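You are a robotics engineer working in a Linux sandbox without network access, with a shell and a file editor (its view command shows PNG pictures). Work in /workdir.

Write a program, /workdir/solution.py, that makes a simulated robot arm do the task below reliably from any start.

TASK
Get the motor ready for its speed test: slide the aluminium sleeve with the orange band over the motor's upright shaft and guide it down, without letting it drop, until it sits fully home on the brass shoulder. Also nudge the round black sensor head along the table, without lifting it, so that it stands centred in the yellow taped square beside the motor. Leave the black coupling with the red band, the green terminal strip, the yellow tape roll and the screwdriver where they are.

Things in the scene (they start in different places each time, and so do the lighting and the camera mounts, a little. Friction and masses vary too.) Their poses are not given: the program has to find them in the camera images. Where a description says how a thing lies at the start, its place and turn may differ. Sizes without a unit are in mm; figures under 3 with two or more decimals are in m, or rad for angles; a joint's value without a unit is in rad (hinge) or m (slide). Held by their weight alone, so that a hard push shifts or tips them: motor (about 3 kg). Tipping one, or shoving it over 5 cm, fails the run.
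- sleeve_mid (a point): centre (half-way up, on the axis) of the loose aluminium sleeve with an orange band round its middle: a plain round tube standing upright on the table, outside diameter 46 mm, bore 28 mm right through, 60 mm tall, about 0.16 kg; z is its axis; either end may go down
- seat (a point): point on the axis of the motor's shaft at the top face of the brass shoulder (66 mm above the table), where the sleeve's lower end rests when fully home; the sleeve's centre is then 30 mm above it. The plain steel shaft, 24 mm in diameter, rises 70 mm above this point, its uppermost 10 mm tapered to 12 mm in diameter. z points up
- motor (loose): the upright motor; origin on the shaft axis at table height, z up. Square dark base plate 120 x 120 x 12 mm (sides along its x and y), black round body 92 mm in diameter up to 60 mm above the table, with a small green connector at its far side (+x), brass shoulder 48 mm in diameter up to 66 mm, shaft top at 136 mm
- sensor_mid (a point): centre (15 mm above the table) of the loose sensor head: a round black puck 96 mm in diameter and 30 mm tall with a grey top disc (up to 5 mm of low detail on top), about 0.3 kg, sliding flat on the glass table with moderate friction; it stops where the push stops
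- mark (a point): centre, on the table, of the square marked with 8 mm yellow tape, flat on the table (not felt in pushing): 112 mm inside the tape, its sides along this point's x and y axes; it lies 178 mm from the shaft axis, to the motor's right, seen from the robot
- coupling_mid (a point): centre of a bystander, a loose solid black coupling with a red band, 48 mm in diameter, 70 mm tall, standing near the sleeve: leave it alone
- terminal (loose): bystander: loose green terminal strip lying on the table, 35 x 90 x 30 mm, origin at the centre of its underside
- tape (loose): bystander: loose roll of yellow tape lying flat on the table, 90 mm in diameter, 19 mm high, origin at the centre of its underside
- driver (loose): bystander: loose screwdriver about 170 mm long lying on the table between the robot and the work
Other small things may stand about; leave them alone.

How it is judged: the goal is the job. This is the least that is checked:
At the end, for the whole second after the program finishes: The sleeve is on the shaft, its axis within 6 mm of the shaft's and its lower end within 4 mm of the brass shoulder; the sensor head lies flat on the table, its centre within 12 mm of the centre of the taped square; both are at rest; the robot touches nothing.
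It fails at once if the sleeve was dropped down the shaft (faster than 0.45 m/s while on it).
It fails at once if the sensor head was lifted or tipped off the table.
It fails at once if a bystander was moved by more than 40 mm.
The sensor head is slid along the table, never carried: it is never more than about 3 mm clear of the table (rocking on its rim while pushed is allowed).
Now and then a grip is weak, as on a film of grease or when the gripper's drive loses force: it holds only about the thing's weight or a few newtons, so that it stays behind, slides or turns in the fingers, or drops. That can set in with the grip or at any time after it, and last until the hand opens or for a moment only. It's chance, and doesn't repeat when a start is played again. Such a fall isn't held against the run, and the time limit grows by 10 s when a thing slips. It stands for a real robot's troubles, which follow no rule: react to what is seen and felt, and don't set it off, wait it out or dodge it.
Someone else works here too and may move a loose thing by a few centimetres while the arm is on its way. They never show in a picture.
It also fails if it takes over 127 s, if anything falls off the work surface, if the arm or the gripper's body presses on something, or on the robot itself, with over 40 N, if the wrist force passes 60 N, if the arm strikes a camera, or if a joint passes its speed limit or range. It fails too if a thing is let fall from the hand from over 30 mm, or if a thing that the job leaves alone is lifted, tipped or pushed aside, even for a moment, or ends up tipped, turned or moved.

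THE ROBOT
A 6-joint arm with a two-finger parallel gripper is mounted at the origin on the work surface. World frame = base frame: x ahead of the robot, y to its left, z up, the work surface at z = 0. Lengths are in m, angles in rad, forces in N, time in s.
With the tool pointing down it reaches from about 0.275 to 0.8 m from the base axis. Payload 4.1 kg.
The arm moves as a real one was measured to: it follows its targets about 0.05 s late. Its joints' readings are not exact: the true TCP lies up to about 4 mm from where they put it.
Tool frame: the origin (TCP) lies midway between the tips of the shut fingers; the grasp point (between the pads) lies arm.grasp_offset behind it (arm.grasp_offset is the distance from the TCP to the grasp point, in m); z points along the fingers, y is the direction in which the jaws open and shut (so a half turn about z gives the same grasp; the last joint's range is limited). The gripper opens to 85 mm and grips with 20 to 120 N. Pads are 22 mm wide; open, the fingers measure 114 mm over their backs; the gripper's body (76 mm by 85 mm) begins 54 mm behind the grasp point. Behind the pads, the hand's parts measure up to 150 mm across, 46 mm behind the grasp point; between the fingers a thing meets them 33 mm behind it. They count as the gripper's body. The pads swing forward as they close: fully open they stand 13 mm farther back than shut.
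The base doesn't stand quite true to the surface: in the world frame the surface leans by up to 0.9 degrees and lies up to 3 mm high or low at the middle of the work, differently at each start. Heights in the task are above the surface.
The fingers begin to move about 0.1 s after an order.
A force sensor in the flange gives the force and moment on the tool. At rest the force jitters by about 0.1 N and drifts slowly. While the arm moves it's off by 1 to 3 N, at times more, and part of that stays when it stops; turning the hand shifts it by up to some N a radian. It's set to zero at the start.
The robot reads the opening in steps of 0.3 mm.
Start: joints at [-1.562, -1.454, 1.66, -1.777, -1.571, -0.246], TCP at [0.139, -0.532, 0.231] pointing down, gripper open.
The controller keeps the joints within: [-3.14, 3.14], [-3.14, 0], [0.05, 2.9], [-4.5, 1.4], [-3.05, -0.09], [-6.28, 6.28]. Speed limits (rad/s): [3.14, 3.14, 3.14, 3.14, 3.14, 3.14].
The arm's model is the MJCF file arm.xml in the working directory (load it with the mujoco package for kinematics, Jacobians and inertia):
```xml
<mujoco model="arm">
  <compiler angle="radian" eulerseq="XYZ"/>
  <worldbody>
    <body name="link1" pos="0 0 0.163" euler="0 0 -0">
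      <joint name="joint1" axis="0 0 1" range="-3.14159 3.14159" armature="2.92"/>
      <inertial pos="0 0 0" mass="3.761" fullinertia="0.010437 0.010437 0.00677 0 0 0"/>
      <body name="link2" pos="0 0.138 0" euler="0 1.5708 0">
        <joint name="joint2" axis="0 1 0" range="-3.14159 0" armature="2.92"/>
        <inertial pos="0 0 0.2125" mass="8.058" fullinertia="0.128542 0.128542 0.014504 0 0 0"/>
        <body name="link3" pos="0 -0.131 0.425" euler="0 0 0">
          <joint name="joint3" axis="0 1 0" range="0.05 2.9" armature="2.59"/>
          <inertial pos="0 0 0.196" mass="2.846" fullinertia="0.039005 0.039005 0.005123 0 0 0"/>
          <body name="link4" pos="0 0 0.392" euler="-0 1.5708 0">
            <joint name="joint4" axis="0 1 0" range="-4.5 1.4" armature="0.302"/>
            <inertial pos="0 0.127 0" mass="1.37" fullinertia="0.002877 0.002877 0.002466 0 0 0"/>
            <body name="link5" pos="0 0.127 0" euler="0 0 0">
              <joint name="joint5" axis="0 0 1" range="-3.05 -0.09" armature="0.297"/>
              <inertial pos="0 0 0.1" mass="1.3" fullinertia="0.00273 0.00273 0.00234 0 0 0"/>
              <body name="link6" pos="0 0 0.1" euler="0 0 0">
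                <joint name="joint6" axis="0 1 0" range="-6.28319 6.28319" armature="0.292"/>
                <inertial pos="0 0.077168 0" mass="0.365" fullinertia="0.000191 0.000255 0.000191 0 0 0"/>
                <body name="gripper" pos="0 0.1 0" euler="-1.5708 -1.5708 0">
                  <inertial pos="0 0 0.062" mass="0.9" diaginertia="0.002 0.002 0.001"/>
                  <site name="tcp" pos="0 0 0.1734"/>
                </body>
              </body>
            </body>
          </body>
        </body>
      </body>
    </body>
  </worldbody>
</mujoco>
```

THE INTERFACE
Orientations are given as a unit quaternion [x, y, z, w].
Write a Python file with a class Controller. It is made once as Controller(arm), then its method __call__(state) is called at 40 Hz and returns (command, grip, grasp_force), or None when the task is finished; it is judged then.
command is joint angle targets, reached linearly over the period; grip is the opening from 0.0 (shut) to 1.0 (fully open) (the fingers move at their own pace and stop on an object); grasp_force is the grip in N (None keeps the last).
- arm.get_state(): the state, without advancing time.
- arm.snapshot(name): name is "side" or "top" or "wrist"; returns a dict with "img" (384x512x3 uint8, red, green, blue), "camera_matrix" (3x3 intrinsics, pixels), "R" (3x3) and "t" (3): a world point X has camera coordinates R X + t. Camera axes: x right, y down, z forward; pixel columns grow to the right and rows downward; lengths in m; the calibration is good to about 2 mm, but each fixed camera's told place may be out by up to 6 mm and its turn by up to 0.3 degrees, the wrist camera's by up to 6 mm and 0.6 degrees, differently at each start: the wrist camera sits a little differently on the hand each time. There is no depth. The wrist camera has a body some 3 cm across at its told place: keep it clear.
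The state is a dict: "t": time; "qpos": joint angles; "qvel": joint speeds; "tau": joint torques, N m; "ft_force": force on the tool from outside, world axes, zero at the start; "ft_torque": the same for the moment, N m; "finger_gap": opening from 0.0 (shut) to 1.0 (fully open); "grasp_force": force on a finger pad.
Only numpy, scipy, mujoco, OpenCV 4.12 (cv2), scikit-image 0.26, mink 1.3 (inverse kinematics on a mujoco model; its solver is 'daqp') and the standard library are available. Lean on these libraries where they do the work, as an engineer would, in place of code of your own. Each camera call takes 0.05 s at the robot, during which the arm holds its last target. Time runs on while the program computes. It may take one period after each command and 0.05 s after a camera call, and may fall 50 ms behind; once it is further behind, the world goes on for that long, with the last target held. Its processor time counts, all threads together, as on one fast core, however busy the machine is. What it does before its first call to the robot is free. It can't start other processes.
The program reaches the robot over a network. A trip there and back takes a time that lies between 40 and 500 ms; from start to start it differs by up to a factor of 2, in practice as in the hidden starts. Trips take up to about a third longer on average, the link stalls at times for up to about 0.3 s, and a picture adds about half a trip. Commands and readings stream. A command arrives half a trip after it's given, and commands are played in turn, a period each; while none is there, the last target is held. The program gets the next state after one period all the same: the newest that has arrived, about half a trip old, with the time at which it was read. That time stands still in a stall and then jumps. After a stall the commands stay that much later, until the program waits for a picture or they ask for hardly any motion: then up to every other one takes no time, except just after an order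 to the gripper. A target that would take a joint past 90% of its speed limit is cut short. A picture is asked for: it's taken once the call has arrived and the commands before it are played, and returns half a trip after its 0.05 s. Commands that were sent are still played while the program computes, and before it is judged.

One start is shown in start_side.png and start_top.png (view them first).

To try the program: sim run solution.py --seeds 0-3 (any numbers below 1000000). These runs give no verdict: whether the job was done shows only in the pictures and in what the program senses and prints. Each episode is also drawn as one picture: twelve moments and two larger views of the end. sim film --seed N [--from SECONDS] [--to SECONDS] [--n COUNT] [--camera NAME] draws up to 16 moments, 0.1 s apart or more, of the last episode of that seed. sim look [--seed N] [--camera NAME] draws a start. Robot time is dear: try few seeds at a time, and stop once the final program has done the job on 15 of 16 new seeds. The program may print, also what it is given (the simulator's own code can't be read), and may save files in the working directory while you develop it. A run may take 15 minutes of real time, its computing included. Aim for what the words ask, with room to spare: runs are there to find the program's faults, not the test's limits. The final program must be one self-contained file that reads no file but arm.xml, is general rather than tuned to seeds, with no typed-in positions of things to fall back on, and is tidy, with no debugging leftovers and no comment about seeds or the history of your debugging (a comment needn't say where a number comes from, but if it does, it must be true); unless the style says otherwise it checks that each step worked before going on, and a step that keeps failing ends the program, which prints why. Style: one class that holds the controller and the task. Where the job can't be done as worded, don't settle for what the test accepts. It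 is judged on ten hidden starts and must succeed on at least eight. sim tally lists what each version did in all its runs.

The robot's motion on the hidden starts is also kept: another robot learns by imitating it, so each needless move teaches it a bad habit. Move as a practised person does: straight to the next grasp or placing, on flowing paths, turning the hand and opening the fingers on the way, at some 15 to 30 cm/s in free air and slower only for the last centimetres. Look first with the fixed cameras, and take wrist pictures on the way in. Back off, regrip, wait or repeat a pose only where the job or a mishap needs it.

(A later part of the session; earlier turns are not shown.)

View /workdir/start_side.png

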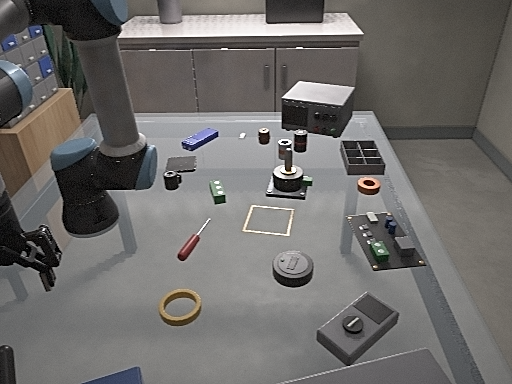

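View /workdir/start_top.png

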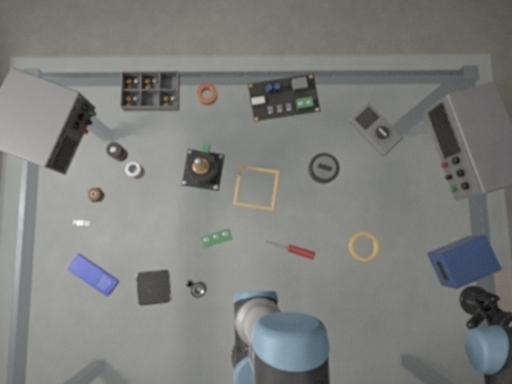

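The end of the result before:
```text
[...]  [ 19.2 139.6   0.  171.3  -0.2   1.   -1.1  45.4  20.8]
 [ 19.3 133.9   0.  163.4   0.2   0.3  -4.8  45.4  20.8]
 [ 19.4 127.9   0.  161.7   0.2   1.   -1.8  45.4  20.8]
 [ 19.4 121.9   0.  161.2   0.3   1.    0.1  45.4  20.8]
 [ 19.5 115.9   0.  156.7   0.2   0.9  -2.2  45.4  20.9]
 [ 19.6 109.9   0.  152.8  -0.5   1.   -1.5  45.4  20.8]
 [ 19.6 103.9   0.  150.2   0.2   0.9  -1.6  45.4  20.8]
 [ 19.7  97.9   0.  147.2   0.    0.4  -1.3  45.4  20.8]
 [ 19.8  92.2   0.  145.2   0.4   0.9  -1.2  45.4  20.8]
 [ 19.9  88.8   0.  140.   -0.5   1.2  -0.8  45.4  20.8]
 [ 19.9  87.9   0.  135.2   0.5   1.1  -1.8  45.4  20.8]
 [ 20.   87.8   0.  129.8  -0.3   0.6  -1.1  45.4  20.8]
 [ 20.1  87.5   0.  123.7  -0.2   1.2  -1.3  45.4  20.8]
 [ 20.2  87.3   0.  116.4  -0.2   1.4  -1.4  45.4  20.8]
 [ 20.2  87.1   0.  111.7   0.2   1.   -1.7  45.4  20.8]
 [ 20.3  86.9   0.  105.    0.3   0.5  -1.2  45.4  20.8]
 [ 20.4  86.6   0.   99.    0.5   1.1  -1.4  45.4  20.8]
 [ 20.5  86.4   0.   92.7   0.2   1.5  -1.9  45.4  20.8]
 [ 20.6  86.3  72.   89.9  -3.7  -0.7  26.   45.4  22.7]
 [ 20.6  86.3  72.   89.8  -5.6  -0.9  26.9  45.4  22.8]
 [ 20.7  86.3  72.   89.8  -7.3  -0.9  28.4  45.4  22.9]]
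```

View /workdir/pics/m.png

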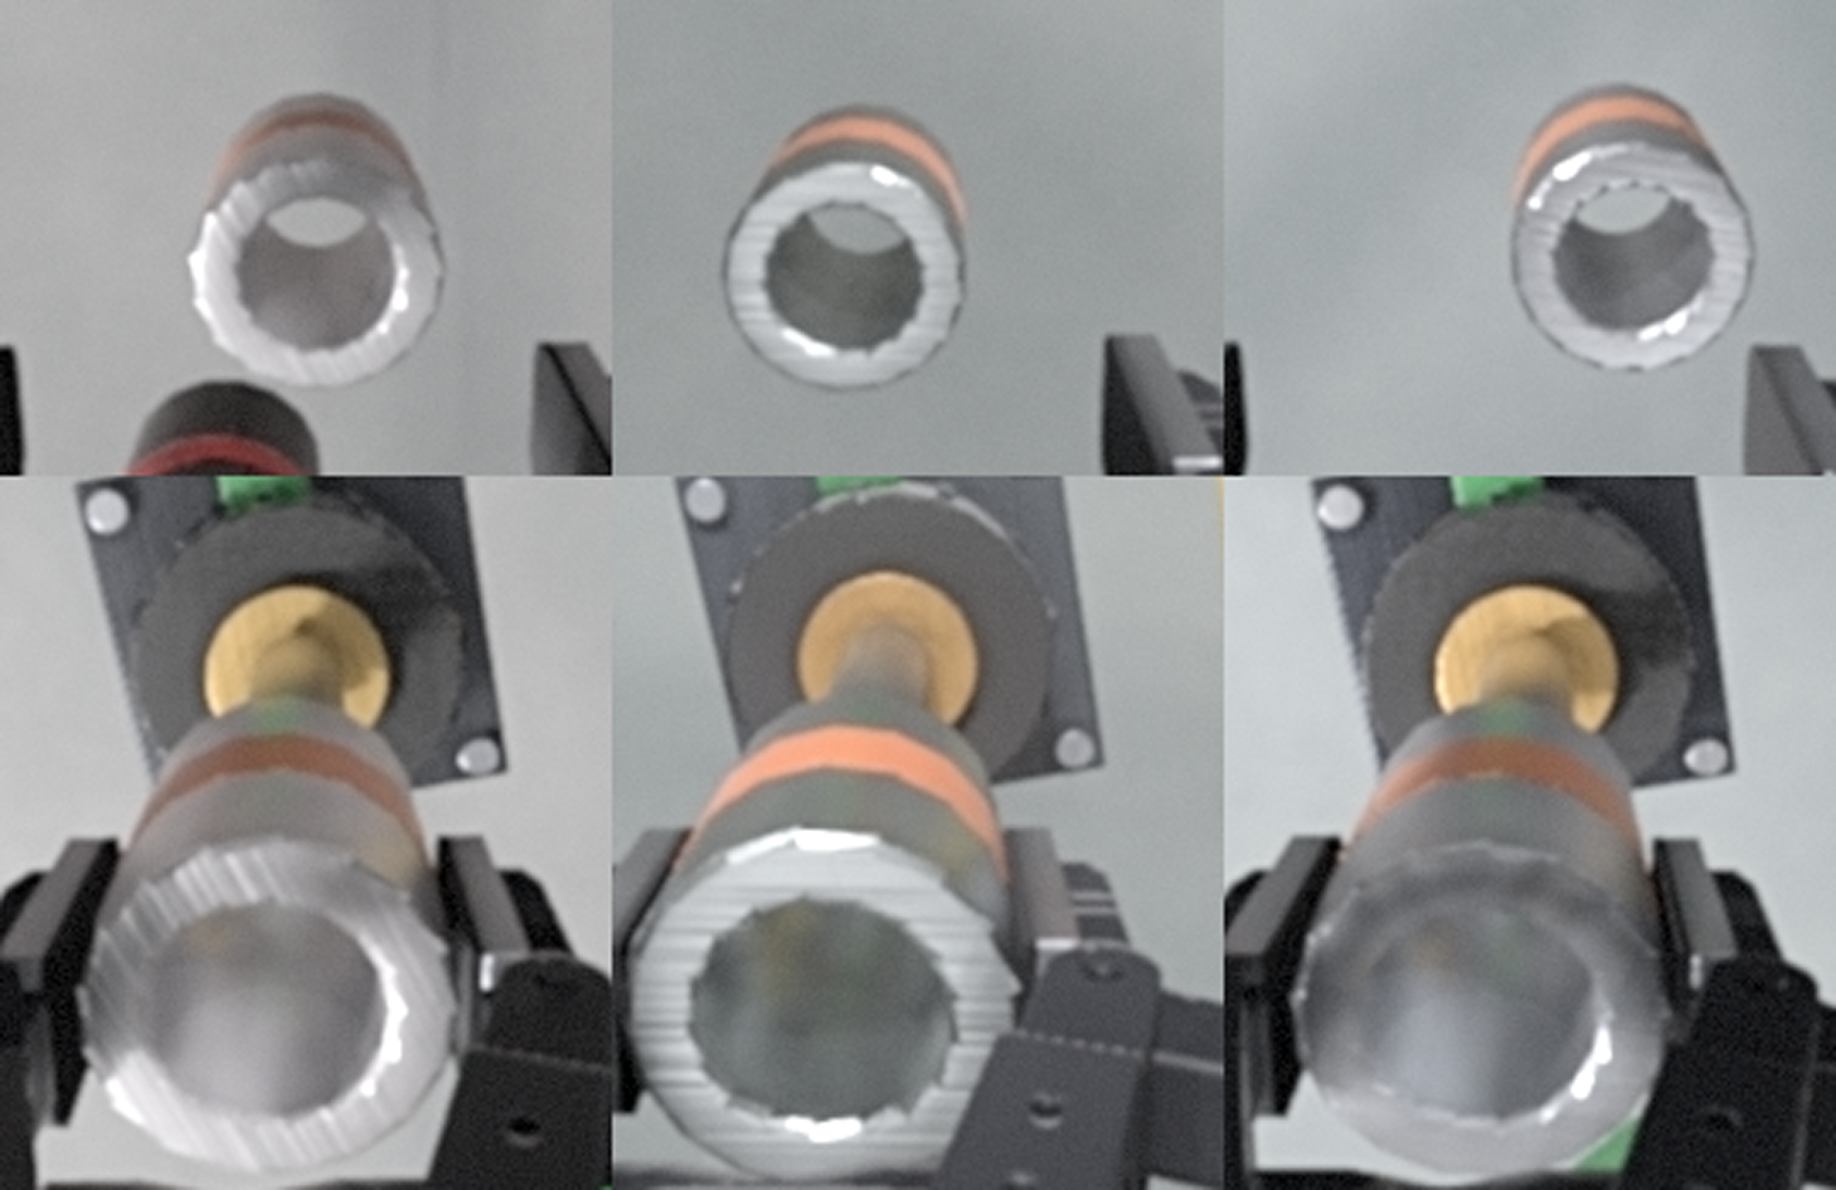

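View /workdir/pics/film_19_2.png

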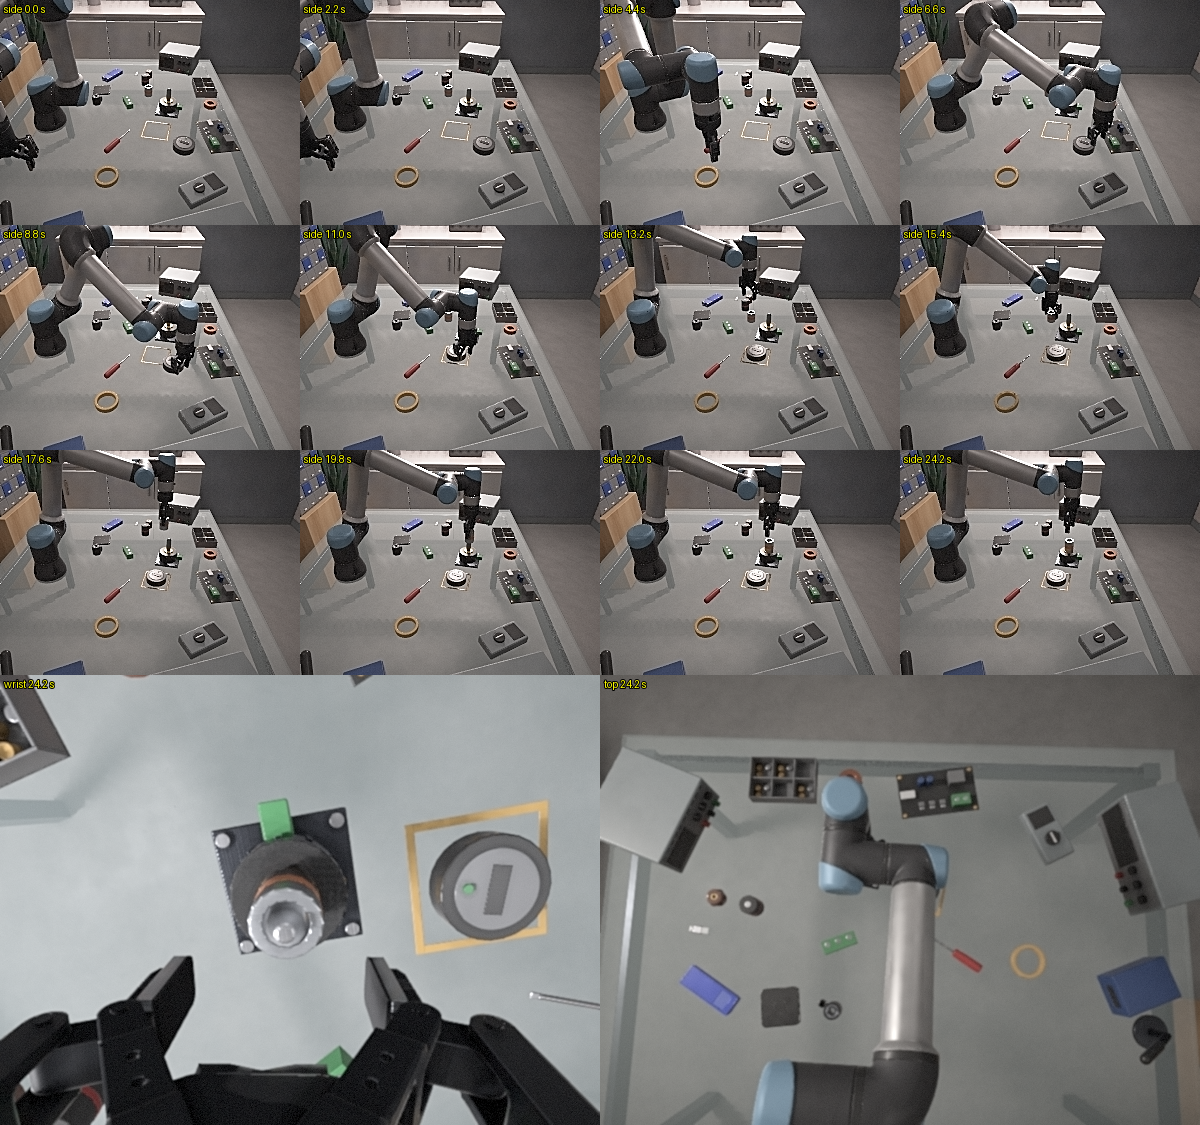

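```bash
cd /workdir; cat > dev/re.py <<'E'
E
rm dev/re.py; cat > dev/rp.py <<'E'
from off import *
np.set_printoptions(precision=1,suppress=True,linewidth=170)
def load(f):
    log,sh,fits=pickle.load(open(f,'rb'))
    c=make({'st':sh[2][3],'wrist':sh[2][1]});c.calibrate_wrist_camera();c.say=lambda t:0
    def view(k):
        c.arm.d={'st':sh[k][3],sh[k][0]:sh[k][1]};c.pose=sh[k][2];return c.look(sh[k][0])
    return c,view,log,sh,fits
def offsets(c,v,outline,pose,hid=(),win=4):
    "median leftward edge offset per stroke in mm"
    eye=c.apply(np.linalg.inv(v['camera']@c.frame(pose)),np.zeros(3));o=[]
    for st in outline(eye):
        if len(st[0][st[2]])<3:o.append(np.nan);continue
        l,P,n,k,sh=c.trace(v,lambda e:[st],pose,hid)
        a=np.arange(-win,win+.01,.125);s=c.edge_step(v,c.project(v,P)+a[:,None,None]*n,.8*n,k);ok=sh&(s.max(0)>.04)
        o.append(np.median((a[s.argmax(0)]*c.apply(v['camera'],P)[:,2]/.3)[ok]) if ok.sum()>2 else np.nan)
    return np.array(o)
E
cat > dev/t.py <<'E'
from rp import *
for f in sys.argv[1:]:
    c,view,log,sh,fits=load(f);F={(x[0],x[1][:4]):x for x in fits};print(f)
    for k in(4,7):
        v=view(k);z=F[k,'mark'][3][2];g=F[k,'puck'][3].copy();g[2]=z
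        print(' mark',offsets(c,v,c.mark_outline,F[k,'mark'][3],[(g,.05,.03)]))
        for r in(.048,.047,.0465):
            S.PUCK_R=r;p,q=c.fit(v,c.puck_outline,g,[.01,.01,.02,0,0,0],.01);print(' puck',k,r,(p-F[k,'mark'][3])[:3]*1e3,q)
        S.PUCK_R=.048
    v=view(6);g=F[6,'moto'][3].copy();hid=[(F[6,'slee'][3],.026,.06)]
    for dz in(0,.003,.006):
        h=g.copy();h[2]+=dz;p,q=c.fit(v,c.motor_outline,h,[.01,.01,0,0,0,.1],.006,hidden_by=hid);print(' motor',p[:3]*1e3,q,offsets(c,v,c.motor_outline,p,hid).round(2)*10)
    for k in(5,6,7):
      v=view(k);g=F[k,'slee'][3].copy();g[4]=0
      if k==6:v['hand']=None
      for dz in(0,.002):
        h=g.copy();h[2]+=dz;p,q=c.fit(v,c.sleeve_outline,h,[.01,.01,0,0,0,0],.004,step=.001);print(' sleeve',k,p[:3]*1e3,round(q,2),offsets(c,v,c.sleeve_outline,p,win=5)*10)
E
python dev/t.py data/r202962421.pkl data/r202971934.pkl data/r202957412.pkl
```

```text
data/r202962421.pkl
 mark [ 0.1 -0.1 -0.1 -0.1  0.  -0.1  0.  -0.1]
 puck 4 0.048 [-0.5 -0.3 -3. ] 0.8645833333333334
 puck 4 0.047 [-0.5  0.2 -0.6] 0.8645833333333334
 puck 4 0.0465 [-0.5  0.4  0.6] 0.8541666666666666
 mark [ 0.1 -0.2  0.  -0.2 -0.2  0.  -0.3  0.7]
 puck 7 0.048 [-4.2 -3.8 -8.2] 1.0
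 puck 7 0.047 [-1.7 -1.3 -2.3] 1.0
 puck 7 0.0465 [-0.4 -0.1  0.5] 1.0
 motor [547.2 149.3  -1.7] 0.6851851851851852 [-5.8  5.4  0.  -2.2  1.4]
 motor [547.5 148.9   1.3] 0.7102803738317757 [-5.6  9.5  2.8  4.3  8. ]
 motor [547.7 147.7   4.3] 0.5794392523364486 [-2.8 11.4  4.1  8.5 22.9]
 sleeve 5 [508.6 388.5   4.3] 0.54 [ 6.  -3.8 -3.6 -3.3]
 sleeve 5 [509.3 388.4   6.3] 0.57 [ 8.1 -2.3 -0.4 -5.7]
 sleeve 6 [545.8 146.9 168.6] 0.55 [ 1.  -3.6  6.5  3.4]
 sleeve 6 [546.9 146.6 170.6] 0.38 [ 5.2 -2.2 10.7 -0.3]
 sleeve 7 [548.4 149.1  68.9] 0.69 [ 3.  -5.1 -4.  -5.5]
 sleeve 7 [548.7 148.8  70.9] 0.68 [ 4.6 -3.9 -5.  -6.4]
data/r202971934.pkl
 mark [ 0.  -0.2  0.1  0.   0.  -0.2 -0.1  0.1]
 puck 4 0.048 [-1.1 -1.2 -2.8] 0.8125
 puck 4 0.047 [-0.7 -0.9 -0.4] 0.8229166666666666
 puck 4 0.0465 [-0.5 -0.8  0.8] 0.8020833333333334
 mark [ 0.2 -0.3 -0.1 -0.4  0.  -0.2 -0.4  0.3]
 puck 7 0.048 [-2.7 -4.7 -7.4] 0.8958333333333334
 puck 7 0.047 [-1.5 -1.5 -1.6] 0.90625
 puck 7 0.0465 [-1.   0.1  1.3] 0.90625
 motor [585.7 183.7  -4.1] 0.7333333333333333 [-3.5 14.3  1.3 -2.9  1.4]
 motor [586.3 183.7  -1.1] 0.7333333333333333 [-1.1 20.3  8.1  0.   5.6]
 motor [586.7 183.7   1.9] 0.5428571428571428 [ 0.  23.4 15.9  4.2 10.1]
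 sleeve 5 [350.8 379.5  -6.7] 0.54 [  2.  -11.9  -2.9  -2.6]
 sleeve 5 [351.5 379.4  -4.7] 0.55 [ 4.  -9.1 -1.9 -4.4]
 sleeve 6 [584.1 183.4 168.8] 0.39 [-2.4 -8.3  3.8  2.5]
 sleeve 6 [585.1 182.9 170.8] 0.37 [ 1.  -7.1  6.9 -1.9]
 sleeve 7 [587.2 183.6  59.7] 0.55 [  2.6  -8.5  -3.1 -10.4]
 sleeve 7 [587.6 183.4  61.7] 0.5 [  4.4  -7.4  -1.  -11.3]
data/r202957412.pkl
 mark [0.3 0.  0.  0.1 0.  0.  0.1 0.2]
 puck 4 0.048 [-0.4 -1.  -2.9] 0.84375
 puck 4 0.047 [-0.6 -0.5 -0.4] 0.84375
 puck 4 0.0465 [-0.7 -0.3  0.8] 0.84375
 mark [ 0.3  0.  -0.1  0.3  0.4  0.  -0.1  0.5]
 puck 7 0.048 [-3.4 -3.5 -7.5] 0.9583333333333334
 puck 7 0.047 [-1.1 -1.  -1.8] 0.9583333333333334
 puck 7 0.0465 [0.2 0.3 1.1] 0.96875
 motor [589.7 104.1  -5.9] 0.7247706422018348 [-4.6  0.   1.4  0.   2.8]
 motor [590.  104.   -2.9] 0.7064220183486238 [-3.5  2.7  9.   5.8  7. ]
 motor [590.5 104.3   0.1] 0.5963302752293578 [-4.5  6.8 19.2 12.8  7.5]
 sleeve 5 [501.  252.3  -1.9] 0.66 [ 1.6 -5.7 -3.8 -3.9]
 sleeve 5 [501.4 252.8   0.1] 0.64 [ 4.9 -3.6 -0.9 -6. ]
 sleeve 6 [589.3 105.7 167. ] 0.62 [-1.  -2.5  2.6  2.3]
 sleeve 6 [590.3 105.3 169. ] 0.48 [ 2.4 -1.   6.4 -1.1]
 sleeve 7 [591.3 103.5  64.6] 0.72 [ 0.4 -3.5 -5.1 -7.5]
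 sleeve 7 [591.7 103.1  66.6] 0.68 [ 2.5 -2.6 -3.  -7.3]
```

```bash
cd /workdir; cat > dev/edit1.py <<'E'
import re
s=open('solution.py').read()
def between(a,b,new):
    global s
    i=s.index(a);j=s.index(b,i);s=s[:i]+new+s[j:]
def rep(a,b):
    global s
    assert s.count(a)==1,(a,s.count(a));s=s.replace(a,b)

rep('''DRIVER_LENGTH = 0.170
''','''DRIVER_LENGTH = 0.170
# Rounded edges make these outlines differ a little from the true sizes (measured in wrist pictures).
SEEN_PUCK_R, SEEN_PLATE_HALF, SEEN_SLEEVE_R, SEEN_BORE_R = 0.04675, 0.0593, 0.0223, 0.0145
''')
rep("PUSH_GAP, GRASP_GAP, HOLD_GAP = 0.060, 0.072, 0.0","PUSH_GAP, GRASP_GAP, NARROW_GAP = 0.060, 0.072, 0.060")
rep("GRIP_FORCE = 20.0\n","GRIP_FORCE, WEAK_GRIP = 20.0, 10.0\nLEAN = np.pi / 4        # a lying sleeve is taken at -LEAN and so stands upright at +LEAN\n")
rep("FAST, NEAR, PUSH, TOUCH, CREEP = 0.28, 0.14, 0.12, 0.04, 0.003","FAST, NEAR, PUSH, TOUCH = 0.28, 0.14, 0.12, 0.04\nOVERTRAVEL = 0.0015     # how far the stiff arm may press on before a contact is reported")
rep("25.0, 10.0, 3.0","25.0, 10.0, 3.5")
rep("        self.layout_is_rough = True\n","        self.layout_is_rough = True     # until the overhead camera's error has been measured\n        self.lag = 0.0                  # from a command to the reading of its effect\n")
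rep("        self.motor = self.mark = self.puck = self.sleeve = None\n","        self.motor = self.mark = self.puck = self.sleeve = None\n        self.held = None                # the gripped sleeve's frame in the tool frame\n")
rep("DARK, YELLOW, ORANGE, ANY = (-1, 0, 0, 0), (0, 1.5, 0, 0), (0, 1, 1, 0), (1.5, 0, 0, 1)",
    "DARK, YELLOW, BRASS, ORANGE, ANY = (-1, 0, 0, 0), (0, 1.5, 0, 0), (0.6, 0.6, 0, 0), (0, 1, 1, 0), (1.5, 0, 0, 1)")
rep('''        top, side = self.look("top"), self.look("side")
        self.calibrate_wrist_camera()
''','''        start = self.state["t"]
        top, side = self.look("top"), self.look("side")
        self.calibrate_wrist_camera()
        self.lag = (self.state["t"] - start) / 3
''')
between("    def place_puck(self):","    def look_at_result(self):",'''    def place_puck(self):
        """Push the puck home, cradled between the two part-open fingers."""
        cradled = False
        for _ in range(ATTEMPTS):
            if cradled:
                legs = [(self.pose + np.r_[self.mark[:2] - self.puck[:2], 0, 0, 0], TOUCH)]
            else:
                yield from self.travel(self.push_route()[0] + 0.06 * UP, PUSH_GAP)
                self.measure_puck(self.look("wrist"))
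                route = self.push_route()
                if self.layout_is_rough:    # stop short, to see the square before the last stretch
                    route = route[:max(3, len(route) - 2)]
                legs = [(route[0] + 0.035 * UP, NEAR), (route[0], NEAR), (route[1], TOUCH)]
                legs += [(pose, PUSH) for pose in route[2:]]
            if not (yield from self.move(legs, blend=0.012, until=self.force_exceeds(BUMP_FORCE))):
                self.say("the push met an obstruction")
                cradled = False
                continue
            ahead = self.heading(self.pose[3])
            cradle = self.pose[:2] + PUCK_LEAD * ahead
            self.puck[:2] = cradle
            self.measure_puck(self.look("wrist"))
            if self.puck_error() < PUCK_TOLERANCE:
                return
            cradled = (np.linalg.norm(self.puck[:2] - cradle) < 0.005
                       and (self.mark[:2] - self.puck[:2]) @ ahead > 0.7 * self.puck_error())
        raise RuntimeError("the sensor head will not go into the square")

    def place_sleeve(self):
        for _ in range(ATTEMPTS + 1):
            if (yield from self.pick_sleeve()) and (yield from self.carry_sleeve()) \\
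                    and (yield from self.slide_sleeve_on()):
                return
            yield from self.search_for_sleeve()
            if self.on_shaft(self.sleeve):
                return
        raise RuntimeError("the sleeve could not be brought onto the shaft")

    def pick_sleeve(self):
        """Look at the sleeve on the way in, then take it by what is to be its upper half."""
        lying = self.is_lying(self.sleeve)
        choose_grasp = self.lying_grasp if lying else self.standing_grasp
        grasp = choose_grasp()
        gap = NARROW_GAP if lying else GRASP_GAP
        yield from self.travel(np.r_[grasp[:2], self.table(grasp) + 0.10, grasp[3], 0], gap)
        if not self.measure_sleeve(self.look("wrist")):
            return False
        grasp = choose_grasp()
        backward = -np.r_[self.hand_frame(grasp)[:3, 2], 0, 0]
        legs = [(grasp + 0.055 * backward + (0.025 * UP if lying else 0), NEAR), (grasp, NEAR)]
        if not (yield from self.move(legs, blend=0.012, until=self.force_exceeds(BUMP_FORCE))):
            self.say("the fingers met something on the way down")
            return False
        self.held = np.linalg.inv(self.hand_frame(grasp)) @ self.frame(self.sleeve)
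        if self.held[2, 2] > 0:     # the end nearer the hand is the top
            self.held = self.held @ self.frame([0, 0, SLEEVE_H, 0, np.pi, 0])
        return (yield from self.close_on_sleeve())

    def carry_sleeve(self):
        """Bring the sleeve upright over the shaft, stopping to look if the grip gives way."""
        pick = self.pose
        speed = FAST if abs(pick[4]) < 0.1 else NEAR
        gives_way = self.grip_is_weak
        while True:
            hover = self.hand_for_upright(np.r_[self.motor[:2], self.table(self.motor) + SHAFT_H + 0.03])
            over = np.r_[self.pose[:2], hover[2], self.pose[3:] + 0.3 * (hover[3:] - self.pose[3:])]
            if (yield from self.move([(over, speed), (hover, speed)], until=gives_way)):
                return True
            self.say(f"the grip gave way ({self.state['grasp_force']:.1f} N on the pad)")
            if self.sleeve_lost() or not self.measure_held_sleeve(self.look("wrist")):
                return False
            overlap = SLEEVE_H - self.held[2, 3]
            if (self.grip_is_weak() or overlap < 0.018) and np.linalg.norm(self.pose[:2] - pick[:2]) < 0.05:
                yield from self.put_back(pick)
                return False
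            gives_way = self.sleeve_lost

    def put_back(self, pick):
        """Lower a badly held sleeve to where it was taken from, for a fresh grip."""
        ends = self.apply(self.hand_frame(pick) @ self.held, np.array([[0, 0, 0], [0, 0, SLEEVE_H]]))
        rest = pick + (self.sleeve[2] - ends[:, 2].min()) * UP
        legs = [(np.r_[rest[:2], self.pose[2], rest[3:]], NEAR), (rest + 0.012 * UP, NEAR), (rest, TOUCH / 2)]
        pressed = self.force_exceeds(JAM_FORCE)
        yield from self.move(legs, blend=0.02, until=lambda: pressed() or self.sleeve_lost())

    def slide_sleeve_on(self):
        """Line the sleeve up with the shaft by eye, lower it and let go once it sits."""
        for _ in range(ATTEMPTS):
            view = self.look("wrist")
            if self.sleeve_lost() or not self.measure_held_sleeve(view):
                self.say("the sleeve is no longer in the hand")
                return False
            self.measure_motor(view)
            hover = self.pose
            outcome = yield from self.lower_onto_shaft()
            if outcome == "seated":
                yield from self.release()
                return True
            self.say(f"lowering the sleeve: {outcome}")
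            if outcome == "lost":
                return False
            yield from self.move([(np.r_[self.pose[:2], hover[2], self.pose[3:]], NEAR)])
        raise RuntimeError("the sleeve keeps catching on the shaft")

    def lower_onto_shaft(self):
        """Guide the sleeve down until the shoulder is felt.  Returns "seated", "blocked" or "lost"."""
        seat = self.hand_for_upright(self.motor[:3] + [0, 0, SEAT_H])
        entry = SHAFT_H - SEAT_H
        creep = np.clip(OVERTRAVEL / self.lag, 0.002, 0.005)
        stages = [(entry + 0.012, NEAR), (entry + 0.003, NEAR), (entry - 0.012, TOUCH),
                  (0.010, 2 * TOUCH), (0.003, TOUCH / 2), (-0.008, creep)]
        rest = self.state["ft_force"].copy()
        jammed = self.force_exceeds(JAM_FORCE, rest)

        def height():
            return self.measured_hand()[2, 3] - seat[2]

        def sits():
            return height() < 0.007 and self.state["ft_force"][2] - rest[2] > CONTACT_FORCE

        for _ in range(ATTEMPTS):
            legs = [(seat + h * UP, speed) for h, speed in stages if seat[2] + h < self.pose[2]]
            yield from self.move(legs, blend=0.004, until=lambda: sits() or jammed() or self.sleeve_lost())
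            if self.sleeve_lost():
                return "lost"
            if sits():
                self.say(f"shoulder felt {self.mm(height())} from the expected height")
                self.pose = np.r_[self.pose[:2], max(self.pose[2], seat[2] + height() - 0.0005), self.pose[3:]]
                return "seated"
            if not jammed():
                self.say("the shoulder was not felt: the sleeve may have slid home in the fingers")
                return "seated"
            force = self.state["ft_force"] - rest
            sideways = np.linalg.norm(force[:2])
            self.say(f"resistance of {force.round(1)} N, {self.mm(height())} above the seat")
            if force[2] > 2 * sideways:
                return "blocked"
            seat[:2] += 0.0012 * force[:2] / sideways
            yield from self.move([(np.r_[seat[:2], self.pose[2:]], TOUCH)])
            for _ in range(int(self.lag / PERIOD)):
                yield
        return "blocked"

    def search_for_sleeve(self):
        """Let go, and look for the sleeve from ever further off."""
        if self.gap == 0:
            yield from self.release()
        here = self.pose
        inward = 0.06 * here[:2] / np.linalg.norm(here[:2])
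        aside = np.r_[0.45 * self.heading(np.arctan2(self.mark[1], self.mark[0]) - 0.7), 0.25, here[3], 0]
        close = CLEAR_HEIGHT + 0.02 if np.linalg.norm(here[:2] - self.motor[:2]) < 0.12 else 0.10
        for pose, camera in ((np.r_[here[:2], max(here[2], close), here[3], 0], "wrist"),
                             (np.r_[here[:2] - inward, 0.34, here[3], 0], "wrist"), (aside, "top")):
            yield from self.travel(pose)
            sleeve = self.find_stray_sleeve(self.look(camera))
            if sleeve is not None:
                self.sleeve = sleeve
                self.say(f"sleeve found {'lying' if self.is_lying(sleeve) else 'upright'} at {self.mm(sleeve[:3])}")
                return
        raise RuntimeError("the sleeve got away and cannot be found")

''')
rep("ATTEMPTS = 4\n","ATTEMPTS = 4\nUP = np.array([0, 0, 1.0, 0, 0])\n")
between("    def look_at_result(self):","    def on_shaft(",'''    def look_at_result(self):
        height = self.table(self.motor) + CLEAR_HEIGHT
        yield from self.travel(np.r_[self.motor[:2], height, self.viewing_yaw(), 0])
        return self.look("wrist")

    def puck_is_placed(self, view):
        self.measure_puck(view)
        return self.puck_error() < 1.5 * PUCK_TOLERANCE

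    def seated_sleeve(self, view):
        """The sleeve's pose if it is seen down on the shoulder, else None."""
        seat = np.r_[self.motor[:2], self.motor[2] + SEAT_H, 0, 0, 0]
        pose, quality = self.fit(view, self.sleeve_outline, [seat], [.01, .01, .005, 0, 0, 0], 0.006)
        self.say(f"seat check {self.mm(pose[:3] - seat[:3])} {quality:.2f}")
        return pose if quality > GOOD_SLEEVE_FIT and self.on_shaft(pose) else None

''')
rep("self.sleeve_is_seated(view)\n","self.seated_sleeve(view) is not None\n")
rep('''                yield from self.search_for_sleeve()
        raise RuntimeError("the finished''','''                yield from self.search_for_sleeve()
                seated = self.on_shaft(self.sleeve)
        raise RuntimeError("the finished''')
rep("PUCK_TOLERANCE = 0.005\n","PUCK_TOLERANCE = 0.005\nGOOD_SLEEVE_FIT = 0.4\n")
rep("    def push_route(self, resume=False):","    def push_route(self):")
rep('''        if resume:
            return [self.pose, self.pose + np.r_[goal - start, 0, 0, 0]]
''','')
between("    def grasp_pose(self):","    def finger_points(",'''    def standing_grasp(self):
        """Top grasp with room for the fingers and the least turning."""
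        position = self.sleeve[:3] + [0, 0, GRASP_HEIGHT - self.arm.grasp_offset]
        arrived = np.linalg.norm(self.pose[:2] - position[:2]) < 0.08
        easy = self.pose[3] if arrived else self.viewing_yaw(0.0)

        def cost(pose):
            room = self.clearance(self.finger_points(pose, GRASP_GAP, FINGER_THICK + 0.01))
            return abs(pose[3] - easy) + 60 * max(0.0, 0.022 - room)

        return min((np.r_[position, yaw, 0] for yaw in easy + np.arange(-12, 13) * np.pi / 24), key=cost)

    def lying_grasp(self):
        """Grasp with the hand leaning over whichever end of the lying sleeve leaves it more room."""
        centre = self.sleeve_centre()
        options = []
        for yaw in self.nearest_turn(self.sleeve[5] + np.array([0, np.pi])):
            pose = np.r_[centre[:2] - 0.010 * self.heading(yaw), centre[2] + 0.005, yaw, -LEAN]
            pose[:3] += self.arm.grasp_offset * self.hand_frame(pose)[:3, 2]
            behind = [pose - np.r_[back * self.heading(yaw), 0, 0, 0] for back in np.arange(0, 0.12, 0.02)]
            finger_room = self.clearance(np.vstack([self.finger_points(p, NARROW_GAP) for p in behind[:2]]))
            body_room = self.clearance(np.vstack([self.finger_points(p, 0, 0.06) for p in behind[2:]]))
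            if finger_room > CELL and self.reachable(pose):
                options.append((min(body_room, 0.03) - 0.002 * abs(yaw - self.pose[3]), pose))
        if not options:
            raise RuntimeError("the sleeve lies where the fingers cannot get round it")
        return max(options, key=lambda option: option[0])[1]

    def hand_for_upright(self, foot):
        """Hand pose that stands the held sleeve upright with its lower end at foot."""
        pitch = -np.arctan2(self.held[0, 2], -self.held[2, 2])
        if abs(pitch) < 0.2:
            yaw = self.viewing_yaw()
        else:   # lean from the base's side, not from beyond the motor, where the arm runs out of reach
            inward = self.nearest_turn(np.arctan2(foot[1], foot[0]) + (np.pi if pitch > 0 else 0), self.pose[3])
            yaw = np.clip(self.pose[3], inward - np.pi / 2, inward + np.pi / 2)
        pose = np.r_[0, 0, 0, yaw, pitch]
        pose[:3] = foot - self.hand_frame(pose)[:3, :3] @ self.held[:3, 3]
        return pose

    def viewing_yaw(self, yaw=None):
        """The heading nearest to yaw at which the wrist camera over the motor also sees the square."""
        yaw = self.pose[3] if yaw is None else yaw
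        beside = self.mark[:2] - self.motor[:2]
        across = np.arctan2(beside[0], -beside[1])
        across += np.pi * np.round((yaw - across) / np.pi)
        return np.clip(yaw, across - 0.2, across + 0.2)

    def reachable(self, pose):
        joints = mink.Configuration(self.model, self.joints.q)
        for step in np.linspace(self.pose, pose, 8):
            self.solve_ik(joints, step)
        error = np.linalg.norm(self.reach_task.compute_error(joints))
        return error < 1e-3 and 0.35 < joints.q[2] < 2.6 and -2.7 < joints.q[4] < -0.45

''')
between("    def settle(self):","    def close_on_sleeve(","")
rep("self.gap = HOLD_GAP","self.gap = 0")
rep('''        self.gap = GRASP_GAP
        for _ in range(12):''','''        self.gap = NARROW_GAP + 0.004
        for _ in range(11):''')
rep('''    def force_exceeds(''','''    def grip_is_weak(self):
        return self.state["grasp_force"] < WEAK_GRIP

    def force_exceeds(''')
rep('self.state["grasp_force"] > 1 and self.opening() < 2 * SLEEVE_R + 0.002','not self.grip_is_weak()')
rep('''        good = abs(self.opening() - 2 * SLEEVE_R) < 0.003
        self.say(f"fingers closed at {self.mm(self.opening())}" + ("" if good else ": not the sleeve"))
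''','''        good = abs(self.opening() - 2 * SLEEVE_R) < 0.004 and not self.grip_is_weak()
        self.say(f"fingers closed at {self.mm(self.opening())} with {self.state['grasp_force']:.0f} N"
                 + ("" if good else ": no proper grip"))
''')
rep('''        return self.fit(view, self.motor_outline, np.r_[xy, 0, 0, 0, 0], [.01, .01, 0, 0, 0, .2], 0.006,
                        turns=np.arange(-0.75, 0.8, 0.075))[0]''','''        guesses = [np.r_[xy, 0, 0, 0, yaw] for yaw in np.arange(-0.75, 0.8, 0.075)]
        return self.fit(view, self.motor_outline, guesses, [.01, .01, 0, 0, 0, .2], 0.006)[0]''')
rep('''blur=0.003), guess,
                                 [.05, .05, 0, 0, 0, .2], 0.051, step=0.003, turns=(-0.06, 0, 0.06))''','''blur=0.003), [guess],
                                 [.05, .05, 0, 0, 0, .2], 0.051, step=0.003)''')
rep("self.puck_outline, np.r_[xy, 0, 0, 0, 0], [","self.puck_outline, [np.r_[xy, 0, 0, 0, 0]], [")
rep("self.pads_outline, np.zeros(6), [","self.pads_outline, [np.zeros(6)], [")
between("    def find_standing_sleeve(","    def find_obstacles(",'''    def find_standing_sleeve(self, top, side):
        """A pale ring round a bore from above, with an orange band from the side."""
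        orange = np.clip(side["features"][..., 1:].min(2), 0, 0.2)
        xy, score = self.peak(self.bore_score(top) + cv2.blur(self.plan(side, orange, BAND_Z[0]), (7, 11)))
        if score < 0.1:
            raise RuntimeError("the sleeve is not in the pictures")
        return np.r_[xy, 0, 0, 0, 0]

    def bore_score(self, view):
        """How much each plan cell looks like a pale, colourless ring round a darker bore."""
        light = self.plan(view, view["features"][..., 0], SLEEVE_H)
        tint = self.plan(view, np.abs(view["features"][..., 1:]).sum(2), SLEEVE_H)
        wall = (SLEEVE_R + BORE_R) / 2
        face = self.ring(light, wall)
        return (np.minimum((face - cv2.GaussianBlur(light, (0, 0), 2)).min(0), 0.2)
                - np.maximum(0.9 - face.mean(0), 0)
                - np.maximum(self.ring(tint, wall).mean(0) - 0.08, 0)
                - np.maximum(0.75 - self.ring(light, SLEEVE_R + 0.005).mean(0), 0))

    def find_stray_sleeve(self, view):
        """The sleeve on the shaft, standing or lying, wherever something new and orange shows; or None."""
        if view["hand"] is not None and (seated := self.seated_sleeve(view)) is not None:
            return seated
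        _, yellow, red = np.moveaxis(self.plan(view, view["features"], SLEEVE_H / 2), 2, 0)
        orange = (red > 0.12) & (red > 0.6 * yellow) & (red < 1.6 * yellow)
        blobs = sorted(self.blobs(orange), key=len, reverse=True)
        places = [PLAN_ORIGIN + CELL * cells.mean(0) for cells in blobs if 10 < len(cells) < 600]
        places = [xy for xy in places if self.clearance(xy[None]) > 2 * CELL][:3]
        best_quality, best = GOOD_SLEEVE_FIT, None
        for xy in places + [self.peak(self.bore_score(view))[0]]:
            z = self.table(xy)
            lying = [np.r_[xy - SLEEVE_H / 2 * self.heading(yaw), z + SEEN_SLEEVE_R, 0, np.pi / 2, yaw]
                     for yaw in np.arange(16) * np.pi / 16]
            for guesses, turn, reach in (([np.r_[xy, z, 0, 0, 0]], 0, 0.03), (lying, 0.2, 0.014)):
                pose, quality = self.fit(view, self.sleeve_outline, guesses, [.03, .03, 0, 0, 0, turn], reach)
                if quality > best_quality and self.clearance(self.centre_of(pose)[None, :2]) > 2 * CELL:
                    best_quality, best = quality, pose
        return best

''')
rep('''        if self.sleeve is None:
            raise RuntimeError("the sleeve is not in the pictures")
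''','')
rep('''    def sleeve_centre(self):
        return self.apply(self.frame(self.sleeve), ''','''    def centre_of(self, sleeve):
        return self.apply(self.frame(sleeve), ''')
rep("self.sleeve_centre()","self.centre_of(self.sleeve)")
rep('''    @staticmethod
    def driver_blade(light, red):''','''    def driver_blade(self, light, red):''')
between("        labels, count = ndimage.label(red)","        ridge = ","")
rep("sorted(blobs, key=len, reverse=True)[:3]","self.blobs(red)[:3]")
rep('''        blobs = sorted(self.blobs(orange), key=len, reverse=True)
''','');rep("for cells in blobs if","for cells in self.blobs(orange) if")
rep('''    @staticmethod
    def plan(''','''    @staticmethod
    def blobs(mask):
        """The cells of each connected patch, largest first."""
        labels, _ = ndimage.label(mask)
        patches = [np.argwhere(labels[box] == k + 1) + [box[0].start, box[1].start]
                   for k, box in enumerate(ndimage.find_objects(labels))]
        return sorted(patches, key=len, reverse=True)

    @staticmethod
    def plan(''')
between("    def measure_puck(","    def table(",'''    def measure_puck(self, view):
        """Update the puck and, when enough of it shows, the square."""
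        puck = self.measure(view, "puck", self.puck_outline, self.puck, 0.06, 0.35, 0.001)
        if puck is None:
            raise RuntimeError("the sensor head is not where it was seen")
        mark = self.measure(view, "mark", self.mark_outline, self.mark, 0.02, 0.3, 0.001, turn=0.05,
                            hidden_by=[(puck, PUCK_R, PUCK_H)])
        if self.layout_is_rough:
            shift = puck[:2] - self.puck[:2] if mark is None else mark[:2] - self.mark[:2]
            if mark is not None or np.linalg.norm(shift) < 0.015:   # more means the puck was moved
                self.shift_layout(shift)
        self.puck, self.mark = puck, self.mark if mark is None else mark
        self.say(f"sensor head {self.mm(self.puck[:2] - self.mark[:2])} from the square's centre")

    def shift_layout(self, shift):
        """Carry the overhead camera's error over to the rest of what it saw."""
        for pose in (self.mark, self.motor, self.sleeve):
            pose[:2] += shift
        self.obstacles = cKDTree(self.obstacles.data + shift)
        self.layout_is_rough = False

    def measure_sleeve(self, view):
        lying = self.is_lying(self.sleeve)
        pose = self.measure(view, "sleeve", self.sleeve_outline, self.sleeve, 0.055, GOOD_SLEEVE_FIT, 0.0015,
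                            turn=0.1 * lying, above_table=SEEN_SLEEVE_R * lying)
        if pose is None:
            self.say("the sleeve is not where it was seen")
            return False
        self.say(f"sleeve at {self.mm(pose[:3])}")
        self.sleeve = pose
        return True

    def measure_motor(self, view):
        sleeve = ((view["hand"] @ self.held)[:3, 3], SLEEVE_R + 0.003, SLEEVE_H)
        pose = self.measure(view, "motor", self.motor_outline, self.motor, 0.05, 0.25, 0.0015, turn=0.12,
                            hidden_by=[sleeve])
        if pose is None:
            raise RuntimeError("the motor is not where it was seen")
        self.say(f"motor at {self.mm(pose[:3])}")
        self.motor = pose

    def measure(self, view, name, outline, guess, reach, least_quality, z_sigma,
                turn=0.0, above_table=0.0, hidden_by=()):
        """Pose of a thing on the table, or None.  Its apparent size also refines the table's height."""
        guess = np.r_[guess[:2], self.table(guess) + above_table, guess[3:]]
        guesses = [guess + [0, 0, 0, 0, 0, angle] for angle in {-turn, 0, turn}]
        pose, quality = self.fit(view, outline, guesses, [.05, .05, .004, 0, 0, 2 * turn], reach,
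                                 hidden_by=hidden_by)
        self.say(f"   {name} {self.mm(pose[:3] - guess[:3])} z {self.mm(pose[2])} {quality:.2f}")
        if quality < least_quality:
            return None
        self.heights.append(np.r_[pose[:2], pose[2] - above_table, z_sigma])
        pose[2] = self.table(pose) + above_table
        return self.fit(view, outline, [pose], [.01, .01, 0, 0, 0, 2 * turn], 0.002, hidden_by=hidden_by)[0]

    def measure_held_sleeve(self, view):
        """Update how the sleeve sits in the fingers, where it may have slid or turned."""
        hand, bare_view = view["hand"], dict(view, hand=None)
        expected = self.pose_of(hand @ self.held, self.pose[3])
        pivot = np.array([0, 0, -self.arm.grasp_offset])
        guesses = []
        for tilt in np.arange(-3, 4) * 0.12:
            turned = self.frame(np.r_[pivot, 0, tilt, 0]) @ self.frame(np.r_[-pivot, 0, 0, 0]) @ self.held
            guesses += [self.pose_of(hand @ turned, self.pose[3]) - [0, 0, slide, 0, 0, 0]
                        for slide in np.arange(0, 0.026, 0.005)]
        pose, quality = self.fit(bare_view, self.sleeve_outline, [expected], [.003, .003, .003, 0, .03, 0], 0.004)
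        moved, moved_quality = self.fit(bare_view, self.sleeve_outline, guesses, [.003, .003, .003, 0, .06, 0], 0.004)
        self.say(f"   held {self.mm(pose[:3] - expected[:3])} {np.degrees(pose[4]-expected[4]):.1f} {quality:.2f}"
                 f" | {self.mm(moved[:3] - expected[:3])} {np.degrees(moved[4]-expected[4]):.1f} {moved_quality:.2f}")
        if moved_quality > quality + 0.08:
            pose, quality = moved, moved_quality
        if quality < 0.3:
            return False
        if abs(pose[2] - expected[2]) < 0.004 and abs(pose[4] - expected[4]) < 0.05:
            pose[2], pose[4] = (pose[2] + expected[2]) / 2, expected[4]     # unmoved, within the noise
            pose = self.fit(bare_view, self.sleeve_outline, [pose], [.003, .003, 0, 0, 0, 0], 0.002, step=0.001)[0]
        self.held = np.linalg.inv(hand) @ self.frame(pose)
        self.say(f"sleeve's foot at {self.mm(self.held[:3, 3])} in the hand")
        return True

''')
rep("def fit(self, view, outline, guess, sigma, reach, step=0.002, turns=(0,), hidden_by=()):","def fit(self, view, outline, guesses, sigma, reach, step=0.002, hidden_by=()):")
rep("within `reach` of the guess is","within `reach` of each guess is")
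between("        for turn in turns:","        for window in",'''        for guess in guesses:
            _, points, normals, kinds, shown = self.trace(view, outline, guess, hidden_by)
            pixels = self.project(view, points[::2].astype(np.float32) + offsets[:, None])
            steps = np.clip(self.edge_step(view, pixels, 2.0 * normals[::2], kinds[::2]), -0.1, 0.2)
            scores = (steps * shown[::2] if hidden_by else steps).mean(1)
            if scores.max() > best_score:
                best_score, pose = scores.max(), guess + np.r_[offsets[scores.argmax()], 0, 0, 0]
        prior = pose.copy()
''')
rep("(trial - guess)[free]","(trial - prior)[free]")
between("    def puck_outline(","    def mark_outline(",'''    def puck_outline(self, eye):
        return self.silhouette(eye, SEEN_PUCK_R, 0, PUCK_H, DARK, 96)

    def silhouette(self, eye, radius, bottom, top, kind, count):
        lower, upper = self.circle(radius, bottom, count), self.circle(radius, top, count)
        facing = upper[:, :2] @ eye[:2] > radius**2
        return [(upper, kind, ~facing), (lower, kind, facing)]

''')
rep('''        shoulder = self.circle(SHOULDER_R, SEAT_H, 64)
        strokes = [(shoulder, YELLOW, past(shoulder, SHAFT_R, SHAFT_H))]
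        for side in self.square(PLATE_HALF, PLATE_H, 0.054):''','''        strokes = [(line, kind, used & past(line, SHAFT_R, SHAFT_H))
                   for line, kind, used in self.silhouette(eye, SHOULDER_R, BODY_H, SEAT_H, BRASS, 64)]
        for side in self.square(SEEN_PLATE_HALF, PLATE_H, 0.054):''')
between("    def sleeve_outline(","    @staticmethod\n    def pads_outline",'''    def sleeve_outline(self, eye):
        lower, upper = (self.circle(SLEEVE_R, z, 48) for z in BAND_Z)
        facing = lower[:, :2] @ eye[:2] > 1.3 * SLEEVE_R**2
        strokes = [(lower, ORANGE, facing), (upper[::-1], ORANGE, facing[::-1])]
        for z, end_on in ((0, eye[2] < -0.03), (SLEEVE_H, eye[2] > SLEEVE_H + 0.03)):
            if end_on:
                strokes += [(self.circle(radius, z, 48), ANY, slice(None)) for radius in (SEEN_SLEEVE_R, SEEN_BORE_R)]
            else:
                strokes.append((self.circle(SEEN_SLEEVE_R, z, 48), ANY, facing))
        distance = np.linalg.norm(eye[:2])
        if distance > 2 * SLEEVE_R:     # the band's flanks
            for side in (1, -1):
                flank = SLEEVE_R * self.heading(np.arctan2(eye[1], eye[0]) + side * np.arccos(SLEEVE_R / distance))
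                line = np.linspace(np.r_[flank, BAND_Z[0] + 0.002], np.r_[flank, BAND_Z[1] - 0.002], 6)
                strokes.append((line[::side], ORANGE, slice(None)))
        return strokes

''')
open('solution.py','w').write(s)
E
python dev/edit1.py; sed -i 's/grasp_pose/standing_grasp/' dev/off.py; python dev/off.py | grep -v motor
cat > dev/t.py <<'E'
from rp import *
for f in sys.argv[1:]:
    c,view,log,sh,fits=load(f);print(f)
    c.arm.d={'st':sh[2][3],'wrist':sh[2][1],'top':sh[0][1],'side':sh[1][1]};c.mount_error=np.eye(4);c.survey();c.say=print
    c.measure_puck(view(3));v=view(4);c.puck[:2]=c.pose[:2]+S.PUCK_LEAD*c.heading(c.pose[3]);c.measure_puck(v)
    c.measure_sleeve(view(5));k=np.where(log[:,6]==0)[0][0]
    c.held=np.linalg.inv(c.hand_frame(log[k,1:6]))@c.frame(c.sleeve)
    t=time.process_time();v=view(6);c.measure_held_sleeve(v);c.measure_motor(v);print('cpu',time.process_time()-t)
    seat=c.hand_for_upright(c.motor[:3]+[0,0,.066]);L=log[log[:,0]>sh[6][3]['t']];j=np.argmax(L[:,12]-L[0,12]>3)
    print('seat',seat*1e3,'was',L[j,7:10]*1e3)
    v=view(7);c.measure_puck(v);c.seated_sleeve(v)
    print('stray',c.find_stray_sleeve(view(5))*1e3)
E
python dev/t.py data/r202962421.pkl data/r202971934.pkl data/r202957412.pkl
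```

```text
    0.32 [-3.521   1.2391 -3.7573] -0.25 -0.25 0.1785 0.0 -0.22
    0.28 [-2.7423 -4.6979 -2.5671] 0.23 0.23 0.177 -0.0 0.0
    0.25 [ 0.8472 -0.5974  2.8563] -0.22 -0.21 0.1779 0.0 -0.19
    0.24 [ 0.0166 -0.4638 -4.3731] 0.04 0.04 0.1778 0.0 0.0
    0.25 [-4.7414  0.2665 -0.8543] -0.2 -0.2 0.1782 0.0 -0.18
    0.25 [3.9778 0.8588 0.6849] -0.11 -0.11 0.1773 0.0 0.18
    0.24 [-0.573  -2.1286 -3.174 ] -0.14 -0.14 0.1775 0.0 -0.1
    0.23 [-0.5841  1.3024 -6.2452] -0.06 -0.06 0.1783 0.0 -0.03
    0.25 [-1.7704 -2.5973 -2.8611] 0.14 0.14 0.1782 0.0 0.0
    0.26 [-0.4403  1.8196 -2.9805] 0.14 0.13 0.1779 0.0 0.0
    0.22 [-3.7641 -4.3397  0.8984] -0.18 -0.18 0.1771 -0.0 -0.68
    0.24 [-5.0978  1.1184  0.4144] -0.22 -0.23 0.1779 -0.0 0.06
    0.24 [ 1.5795 -1.0654 -5.5081] -0.16 -0.16 0.1784 0.0 -0.13
    0.25 [-0.6248  2.4338 -4.048 ] -0.11 -0.12 0.1783 0.0 -0.09
data/r202962421.pkl
   puck [-5.1 -3.   2.3] mm z 2.3 mm 1.00
   mark [-20. -20.   0.] mm z 2.0 mm 0.00
sensor head [  56.5 -191.6] mm from the square's centre
   puck [ 0.4 -0.   1. ] mm z 3.0 mm 0.86
   mark [ 0.7 -0.9  0.3] mm z 3.1 mm 0.59
sensor head [-0.5  0.3] mm from the square's centre
   sleeve [ 3.3 -6.  -0.9] mm z 2.2 mm 0.74
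sleeve at [508.3 388.9   2.5] mm
   held [ 0.1 -0.1  1.7] mm 0.0 0.60 | [ 0.1 -0.1  1.7] mm 0.0 0.60
sleeve's foot at [-0.7 -0.3 28.2] mm in the hand
   motor [1.2 0.2 0.3] mm z 2.8 mm 0.71
motor at [547.2 148.9   2.6] mm
cpu 0.09868829700000004
seat [ 547.7  148.4   96.8 -417.4   -0. ] was [547.8 149.  156.5]
   puck [ 2.8  0.4 -2.1] mm z 0.7 mm 1.00
   mark [ 3.5  1.4 -0.5] mm z 1.7 mm 0.75
sensor head [-0.5 -0.1] mm from the square's centre
seat check [ 1.2  0.3 -0.3] mm 0.65
seat check [-6. -2.  0.] mm 0.00
stray [508.2 388.9   2.2   0.    0.    0. ]
data/r202971934.pkl
   puck [  4.8 -12.    1.2] mm z 1.2 mm 1.00
   mark [-20. -20.   0.] mm z 1.1 mm 0.00
sensor head [ -54.8 -161.1] mm from the square's centre
   puck [ 0.1 -0.  -1.1] mm z -0.0 mm 0.80
   mark [ 0.4  0.2 -0.6] mm z -0.3 mm 0.60
sensor head [-0.6 -0.9] mm from the square's centre
   sleeve [-3.6  3.8 -4.5] mm z -5.3 mm 0.64
sleeve at [351.5 380.   -4.3] mm
   held [-0.4  0.4  2.4] mm 0.8 0.55 | [-0.3  0.4  2.4] mm 0.8 0.53
sleeve's foot at [ 0.7 -0.6 23.7] mm in the hand
   motor [0.9 1.2 0.7] mm z -1.1 mm 0.78
motor at [585.6 183.6  -1.6] mm
cpu 0.09936191699999997
seat [585.  182.9  88.1  55.2  -0. ] was [585.5 183.1  84.6]
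   puck [2.3 0.8 0.3] mm z 0.2 mm 0.91
   mark [3.1 0.8 0.7] mm z 0.7 mm 0.71
sensor head [-1.3 -0.8] mm from the square's centre
seat check [ 1.9 -0.1 -2.1] mm 0.64
seat check [-6.  0.  0.] mm 0.00
stray [351.6 380.   -4.1   0.    0.    0. ]
data/r202957412.pkl
   puck [-7.  -3.1 -0.4] mm z -0.4 mm 0.99
   mark [-20. -20.   0.] mm z -0.3 mm 0.00
sensor head [ 117.2 -120. ] mm from the square's centre
   puck [ 0.2 -0.1  0.2] mm z -0.1 mm 0.84
   mark [ 0.6 -0.3 -0.1] mm z -0.3 mm 0.62
sensor head [-0.7 -0.4] mm from the square's centre
   sleeve [ 20.6 -12.3  -1. ] mm z -1.1 mm 0.69
sleeve at [501.5 252.6  -0.8] mm
   held [0.1 0.8 1.1] mm -0.5 0.53 | [-0.   0.8  1. ] mm -0.5 0.55
sleeve's foot at [-0.3 -0.6 25.6] mm in the hand
   motor [ 0.5 -1.7 -0.5] mm z -1.1 mm 0.80
motor at [590.  104.   -0.8] mm
cpu 0.09693661400000009
seat [ 590.1  103.3   90.8 -374.     0. ] was [589.8 103.8  90. ]
   puck [ 3.7 -1.6  1.1] mm z 0.7 mm 0.95
   mark [ 3.5 -1.6  1.3] mm z 1.2 mm 0.78
sensor head [-0.6 -0.4] mm from the square's centre
seat check [ 1.4 -0.5 -0.7] mm 0.57
seat check [ 0. -2.  0.] mm 0.00
stray [501.5 252.6  -0.7   0.    0.    0. ]
```

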